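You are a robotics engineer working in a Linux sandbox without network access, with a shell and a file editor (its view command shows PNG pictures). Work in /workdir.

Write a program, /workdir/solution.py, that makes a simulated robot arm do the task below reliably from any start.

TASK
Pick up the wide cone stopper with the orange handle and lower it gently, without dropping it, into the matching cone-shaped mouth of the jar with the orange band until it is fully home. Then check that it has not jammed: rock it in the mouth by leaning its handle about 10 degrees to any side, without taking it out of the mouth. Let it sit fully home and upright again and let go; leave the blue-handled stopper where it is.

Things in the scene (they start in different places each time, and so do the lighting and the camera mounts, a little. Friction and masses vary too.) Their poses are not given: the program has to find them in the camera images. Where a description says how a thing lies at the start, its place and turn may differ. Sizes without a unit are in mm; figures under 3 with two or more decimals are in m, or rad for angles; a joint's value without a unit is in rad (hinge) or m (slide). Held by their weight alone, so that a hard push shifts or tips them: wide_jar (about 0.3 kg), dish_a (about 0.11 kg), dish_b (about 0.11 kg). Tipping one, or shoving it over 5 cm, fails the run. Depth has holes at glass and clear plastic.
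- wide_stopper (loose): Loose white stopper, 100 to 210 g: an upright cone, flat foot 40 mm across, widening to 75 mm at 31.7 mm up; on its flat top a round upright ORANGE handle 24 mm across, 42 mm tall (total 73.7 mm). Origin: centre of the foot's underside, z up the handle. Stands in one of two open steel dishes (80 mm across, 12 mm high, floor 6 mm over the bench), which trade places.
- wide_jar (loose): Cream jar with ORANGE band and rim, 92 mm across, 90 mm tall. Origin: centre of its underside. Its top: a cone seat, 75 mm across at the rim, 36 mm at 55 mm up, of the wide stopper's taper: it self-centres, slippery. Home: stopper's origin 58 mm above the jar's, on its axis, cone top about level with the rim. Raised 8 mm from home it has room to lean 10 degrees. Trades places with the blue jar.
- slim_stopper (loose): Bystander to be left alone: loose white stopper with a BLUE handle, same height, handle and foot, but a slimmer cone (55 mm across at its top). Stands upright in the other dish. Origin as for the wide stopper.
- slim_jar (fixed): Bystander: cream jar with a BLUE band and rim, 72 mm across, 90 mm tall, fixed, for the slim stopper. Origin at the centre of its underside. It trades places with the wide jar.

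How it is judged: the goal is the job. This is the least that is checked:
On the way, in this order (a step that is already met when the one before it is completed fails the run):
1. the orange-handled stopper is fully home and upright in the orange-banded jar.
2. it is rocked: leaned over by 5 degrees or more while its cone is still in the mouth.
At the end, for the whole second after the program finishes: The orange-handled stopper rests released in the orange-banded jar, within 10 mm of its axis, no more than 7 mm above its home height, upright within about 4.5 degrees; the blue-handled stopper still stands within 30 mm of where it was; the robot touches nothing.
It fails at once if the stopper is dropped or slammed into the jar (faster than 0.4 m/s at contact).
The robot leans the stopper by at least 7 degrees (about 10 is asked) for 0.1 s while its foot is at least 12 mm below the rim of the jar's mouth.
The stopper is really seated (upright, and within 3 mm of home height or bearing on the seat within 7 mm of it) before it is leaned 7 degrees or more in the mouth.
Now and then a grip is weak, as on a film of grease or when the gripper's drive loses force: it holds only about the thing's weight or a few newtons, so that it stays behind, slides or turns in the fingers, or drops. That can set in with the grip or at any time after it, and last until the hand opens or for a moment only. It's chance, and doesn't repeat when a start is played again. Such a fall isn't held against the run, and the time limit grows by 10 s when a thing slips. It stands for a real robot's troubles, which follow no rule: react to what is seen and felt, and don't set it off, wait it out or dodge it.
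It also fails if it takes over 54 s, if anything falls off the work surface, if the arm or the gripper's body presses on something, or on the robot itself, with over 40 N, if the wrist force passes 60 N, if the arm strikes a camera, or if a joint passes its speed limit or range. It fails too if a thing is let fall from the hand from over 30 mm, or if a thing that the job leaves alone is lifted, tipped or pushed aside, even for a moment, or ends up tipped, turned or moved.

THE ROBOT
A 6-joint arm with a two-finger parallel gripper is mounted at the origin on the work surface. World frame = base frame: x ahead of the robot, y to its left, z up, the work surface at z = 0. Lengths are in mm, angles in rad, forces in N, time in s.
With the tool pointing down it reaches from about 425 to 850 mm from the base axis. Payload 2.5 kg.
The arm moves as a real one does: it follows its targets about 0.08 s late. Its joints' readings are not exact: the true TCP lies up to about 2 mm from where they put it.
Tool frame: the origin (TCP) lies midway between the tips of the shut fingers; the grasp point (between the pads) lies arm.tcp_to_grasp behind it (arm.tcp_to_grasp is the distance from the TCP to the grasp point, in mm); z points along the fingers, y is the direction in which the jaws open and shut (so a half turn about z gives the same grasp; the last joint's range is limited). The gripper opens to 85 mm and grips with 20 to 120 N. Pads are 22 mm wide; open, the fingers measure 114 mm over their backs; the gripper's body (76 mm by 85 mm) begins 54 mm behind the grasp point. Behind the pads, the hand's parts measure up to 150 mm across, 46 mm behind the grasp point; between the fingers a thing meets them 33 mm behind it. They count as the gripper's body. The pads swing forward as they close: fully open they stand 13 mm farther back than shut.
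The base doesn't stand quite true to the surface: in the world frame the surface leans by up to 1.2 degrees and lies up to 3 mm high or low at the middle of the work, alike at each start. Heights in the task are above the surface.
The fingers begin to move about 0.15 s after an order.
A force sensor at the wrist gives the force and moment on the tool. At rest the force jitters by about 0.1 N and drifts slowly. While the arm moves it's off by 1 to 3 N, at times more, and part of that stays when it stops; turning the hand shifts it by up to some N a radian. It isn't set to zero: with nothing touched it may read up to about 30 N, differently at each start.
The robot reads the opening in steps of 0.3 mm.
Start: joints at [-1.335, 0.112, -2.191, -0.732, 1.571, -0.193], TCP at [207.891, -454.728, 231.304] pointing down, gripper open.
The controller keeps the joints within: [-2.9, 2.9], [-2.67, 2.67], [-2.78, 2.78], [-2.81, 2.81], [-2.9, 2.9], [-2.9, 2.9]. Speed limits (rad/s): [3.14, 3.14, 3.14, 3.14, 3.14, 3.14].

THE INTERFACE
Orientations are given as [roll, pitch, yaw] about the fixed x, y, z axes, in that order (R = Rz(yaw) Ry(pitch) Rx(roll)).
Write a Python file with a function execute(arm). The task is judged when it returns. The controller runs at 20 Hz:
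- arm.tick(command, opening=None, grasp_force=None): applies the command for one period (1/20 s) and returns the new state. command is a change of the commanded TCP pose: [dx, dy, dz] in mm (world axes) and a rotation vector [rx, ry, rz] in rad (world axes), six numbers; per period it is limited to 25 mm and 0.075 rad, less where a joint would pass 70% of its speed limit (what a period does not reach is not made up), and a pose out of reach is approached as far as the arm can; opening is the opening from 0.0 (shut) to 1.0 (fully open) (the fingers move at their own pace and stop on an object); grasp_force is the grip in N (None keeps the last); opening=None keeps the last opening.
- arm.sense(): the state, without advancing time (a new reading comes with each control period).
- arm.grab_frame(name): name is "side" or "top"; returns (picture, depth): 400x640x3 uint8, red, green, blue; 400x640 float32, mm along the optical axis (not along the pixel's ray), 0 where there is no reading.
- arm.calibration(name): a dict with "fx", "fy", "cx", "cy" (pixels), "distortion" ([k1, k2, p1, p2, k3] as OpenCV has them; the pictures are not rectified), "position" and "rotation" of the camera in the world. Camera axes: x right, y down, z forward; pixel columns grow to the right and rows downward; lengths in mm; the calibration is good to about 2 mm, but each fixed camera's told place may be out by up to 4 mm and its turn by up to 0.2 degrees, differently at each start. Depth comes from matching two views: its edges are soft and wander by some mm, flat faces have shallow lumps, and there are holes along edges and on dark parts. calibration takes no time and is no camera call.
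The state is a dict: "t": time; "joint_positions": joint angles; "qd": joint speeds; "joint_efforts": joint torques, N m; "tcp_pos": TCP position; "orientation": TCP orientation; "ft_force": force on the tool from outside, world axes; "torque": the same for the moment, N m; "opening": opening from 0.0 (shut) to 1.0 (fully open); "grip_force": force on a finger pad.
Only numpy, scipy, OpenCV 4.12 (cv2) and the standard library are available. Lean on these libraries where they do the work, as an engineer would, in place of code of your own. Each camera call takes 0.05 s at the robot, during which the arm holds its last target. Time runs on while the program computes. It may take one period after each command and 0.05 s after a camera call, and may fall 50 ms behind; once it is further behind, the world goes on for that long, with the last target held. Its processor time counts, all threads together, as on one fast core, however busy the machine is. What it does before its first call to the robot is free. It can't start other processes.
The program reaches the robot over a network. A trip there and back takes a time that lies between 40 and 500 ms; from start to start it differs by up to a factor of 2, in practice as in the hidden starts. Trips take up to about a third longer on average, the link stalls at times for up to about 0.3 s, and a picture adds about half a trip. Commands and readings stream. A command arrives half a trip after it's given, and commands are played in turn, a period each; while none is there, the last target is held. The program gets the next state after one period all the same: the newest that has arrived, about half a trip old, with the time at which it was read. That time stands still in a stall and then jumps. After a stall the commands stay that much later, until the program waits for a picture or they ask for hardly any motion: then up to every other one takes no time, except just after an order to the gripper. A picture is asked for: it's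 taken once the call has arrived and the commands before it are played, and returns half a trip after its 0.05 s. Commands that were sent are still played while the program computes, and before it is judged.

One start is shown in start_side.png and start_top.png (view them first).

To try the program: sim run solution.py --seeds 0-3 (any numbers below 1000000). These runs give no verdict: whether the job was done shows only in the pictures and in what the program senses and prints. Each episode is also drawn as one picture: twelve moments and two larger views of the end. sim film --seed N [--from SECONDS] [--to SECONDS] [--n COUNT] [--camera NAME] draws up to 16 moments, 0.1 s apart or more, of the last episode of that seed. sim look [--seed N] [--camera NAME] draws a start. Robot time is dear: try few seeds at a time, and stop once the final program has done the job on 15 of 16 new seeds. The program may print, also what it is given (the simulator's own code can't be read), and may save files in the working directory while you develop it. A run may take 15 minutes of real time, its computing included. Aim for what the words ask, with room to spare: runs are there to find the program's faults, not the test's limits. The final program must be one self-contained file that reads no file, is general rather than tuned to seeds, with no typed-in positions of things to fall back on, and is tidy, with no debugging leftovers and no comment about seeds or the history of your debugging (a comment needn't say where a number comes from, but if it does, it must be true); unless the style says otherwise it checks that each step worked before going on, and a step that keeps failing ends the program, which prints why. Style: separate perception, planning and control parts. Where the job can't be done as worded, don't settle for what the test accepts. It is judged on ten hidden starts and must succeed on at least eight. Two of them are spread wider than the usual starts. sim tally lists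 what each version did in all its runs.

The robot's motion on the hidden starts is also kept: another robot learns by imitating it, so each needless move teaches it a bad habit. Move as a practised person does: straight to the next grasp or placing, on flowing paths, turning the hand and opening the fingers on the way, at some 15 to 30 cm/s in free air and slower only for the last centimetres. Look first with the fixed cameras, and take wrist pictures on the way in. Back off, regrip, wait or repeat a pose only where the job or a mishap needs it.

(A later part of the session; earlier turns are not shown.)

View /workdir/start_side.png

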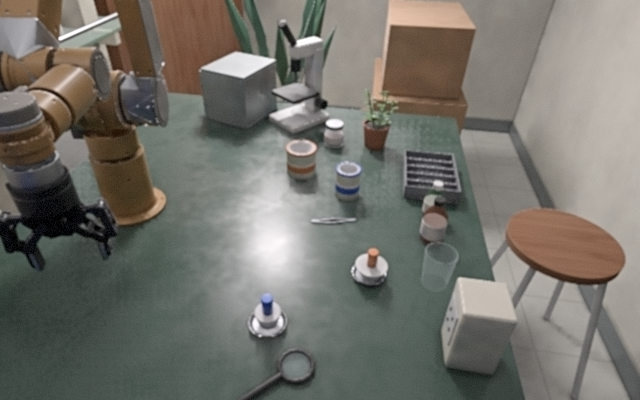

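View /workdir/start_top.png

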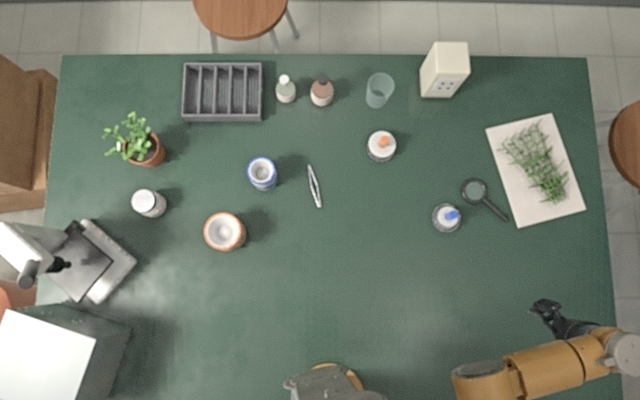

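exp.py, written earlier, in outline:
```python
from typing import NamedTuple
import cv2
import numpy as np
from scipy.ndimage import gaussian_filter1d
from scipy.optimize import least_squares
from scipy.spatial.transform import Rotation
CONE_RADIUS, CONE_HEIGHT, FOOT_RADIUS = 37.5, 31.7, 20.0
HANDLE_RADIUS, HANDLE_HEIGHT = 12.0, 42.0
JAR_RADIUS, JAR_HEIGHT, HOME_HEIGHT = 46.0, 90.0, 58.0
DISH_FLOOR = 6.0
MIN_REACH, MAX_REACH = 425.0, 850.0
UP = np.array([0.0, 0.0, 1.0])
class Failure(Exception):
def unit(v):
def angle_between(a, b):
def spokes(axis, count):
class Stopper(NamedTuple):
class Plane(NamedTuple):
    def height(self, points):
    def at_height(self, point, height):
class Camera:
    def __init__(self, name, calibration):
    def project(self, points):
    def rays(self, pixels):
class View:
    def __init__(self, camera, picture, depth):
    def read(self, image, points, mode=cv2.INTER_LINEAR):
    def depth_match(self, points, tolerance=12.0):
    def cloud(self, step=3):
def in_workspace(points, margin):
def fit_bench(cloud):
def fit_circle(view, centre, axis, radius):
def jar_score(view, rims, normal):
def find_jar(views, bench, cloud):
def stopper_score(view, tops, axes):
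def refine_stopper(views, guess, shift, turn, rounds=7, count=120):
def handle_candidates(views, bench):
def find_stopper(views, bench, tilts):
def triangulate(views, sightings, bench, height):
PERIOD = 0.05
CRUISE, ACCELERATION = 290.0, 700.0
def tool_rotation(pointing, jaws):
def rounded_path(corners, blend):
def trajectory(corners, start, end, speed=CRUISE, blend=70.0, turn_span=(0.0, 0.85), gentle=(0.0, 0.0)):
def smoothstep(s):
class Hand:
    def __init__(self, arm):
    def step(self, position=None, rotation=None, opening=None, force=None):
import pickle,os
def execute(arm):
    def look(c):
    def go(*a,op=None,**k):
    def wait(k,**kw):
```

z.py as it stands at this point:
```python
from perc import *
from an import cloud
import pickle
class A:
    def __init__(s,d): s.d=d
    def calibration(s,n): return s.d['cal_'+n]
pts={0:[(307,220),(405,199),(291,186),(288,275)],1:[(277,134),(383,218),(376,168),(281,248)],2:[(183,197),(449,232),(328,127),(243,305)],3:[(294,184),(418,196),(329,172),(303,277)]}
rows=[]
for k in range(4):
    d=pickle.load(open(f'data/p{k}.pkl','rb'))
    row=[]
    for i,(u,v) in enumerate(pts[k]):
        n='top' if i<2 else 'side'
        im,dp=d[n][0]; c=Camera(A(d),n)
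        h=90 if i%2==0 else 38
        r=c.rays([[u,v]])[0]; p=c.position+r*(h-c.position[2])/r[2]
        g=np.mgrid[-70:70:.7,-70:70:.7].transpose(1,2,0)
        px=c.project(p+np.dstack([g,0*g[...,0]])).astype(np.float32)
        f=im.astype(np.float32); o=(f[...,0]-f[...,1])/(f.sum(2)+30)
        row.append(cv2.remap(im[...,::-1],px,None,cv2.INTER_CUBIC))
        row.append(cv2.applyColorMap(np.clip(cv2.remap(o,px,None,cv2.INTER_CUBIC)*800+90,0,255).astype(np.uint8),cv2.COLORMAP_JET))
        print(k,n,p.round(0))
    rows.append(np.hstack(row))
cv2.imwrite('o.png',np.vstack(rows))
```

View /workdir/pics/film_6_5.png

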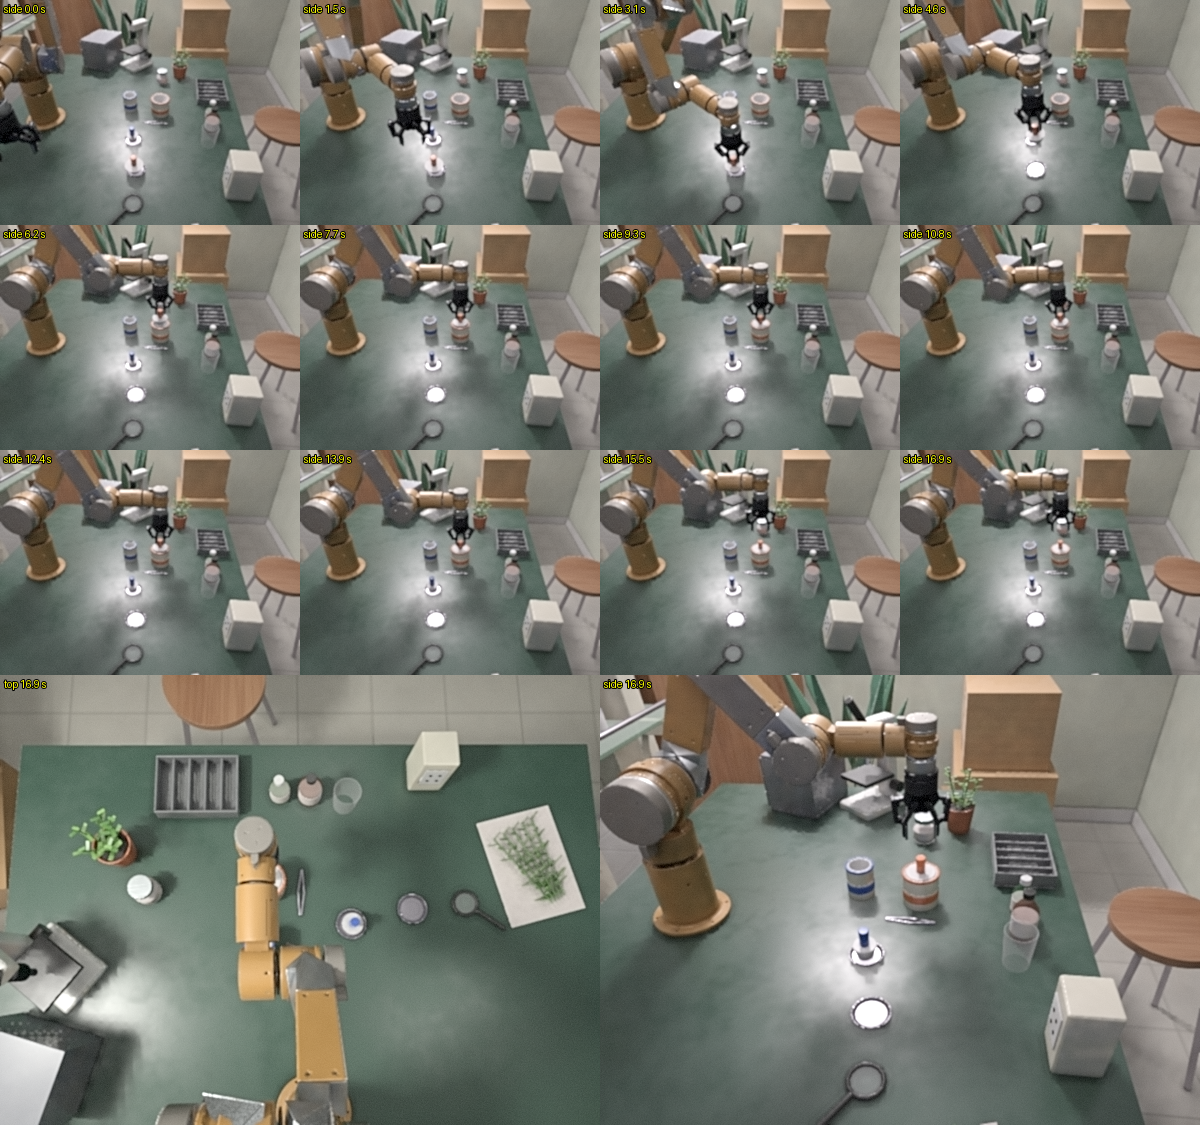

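```bash
cd /workdir; cat > z.py <<'E'
from exp import *
import sys
np.set_printoptions(precision=1,suppress=True)
rows=[]
for f in sys.argv[1:]:
    D=pickle.load(open(f,'rb')); c=Camera('side',D['cal_side']); n=D['b'][0]
    u,v=c.project(D['jar'])[0].astype(int); row=[]
    for name,tag,p,r,fr in D['fr']:
        if name!='side':continue
        row.append(cv2.resize(fr[0][v-45:v+35,u-30:u+30,::-1],None,fx=5,fy=5,interpolation=cv2.INTER_CUBIC))
        if tag:
            V=View(c,*fr); ax=-Rotation.from_euler('xyz',r).apply(UP); e=p-5.5*ax if tag!='up' else D['jar']
            s,sc=refine_stopper([V],Stopper(e,ax),5,0.15)
            print(tag,'refine',s.top-e,np.degrees(s.axis-n),round(sc,2),'circ',fit_circle(V,e,ax,37.5)-e, 'rel jar',e-D['J'][1])
    rows.append(np.hstack(row))
cv2.imwrite('o.png',np.vstack(rows))
E
python3 z.py data/e_*
```

View /workdir/o.png

```text
hover refine [-1.3  2.3 -5.4] [-1.5  1.8 -0. ] 0.71 circ [-0.8 -4.7 -0.1] rel jar [-0.9  0.5 37.2]
seated refine [  1.1 -13.6  -1.1] [1.  0.8 0. ] 0.65 circ [ 2.5 -3.6 -0. ] rel jar [-0.4  1.1  0.6]
raise refine [-2.3  1.8 -5.2] [ 0.   2.9 -0. ] 0.67 circ [-0.2 -3.2 -0.1] rel jar [-0.6  0.9 11.6]
lean refine [ 1.9  2.8 -4. ] [-9.   1.9 -0.8] 0.66 circ [ 3.4 -2.   0.6] rel jar [-1.2  0.8 11.5]
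up refine [ 0.3 -8.8  2. ] [ 2.2 -9.  -0.9] 0.66 circ [ 0.8 -1.9 -0. ] rel jar [-0.4  1.1 -0.3]
hover refine [-2.6  1.8 -7.8] [ 1.8  1.4 -0. ] 0.68 circ [-3.9 -9.7 -0.2] rel jar [ 0.  -1.8 37.7]
seated refine [ -2.9 -13.2   3.5] [ 3.  -4.9 -0.3] 0.63 circ [-0.8 -4.1 -0.1] rel jar [ 0.5 -1.3  1.5]
raise refine [-2.8 -5.  -1.1] [0.7 0.3 0. ] 0.66 circ [-3.9 -6.5 -0.1] rel jar [ 0.3 -1.4 12.5]
lean refine [-0.1 -6.8  0.9] [-8.7 -0.4 -0.8] 0.67 circ [ 0.8 -2.8  0. ] rel jar [-0.3 -1.5 12.4]
up refine [ -0.9 -14.4   6.8] [-1.4 -6.9 -0.5] 0.67 circ [-0.6 -1.6 -0. ] rel jar [ 0.5 -1.3  0.2]
```

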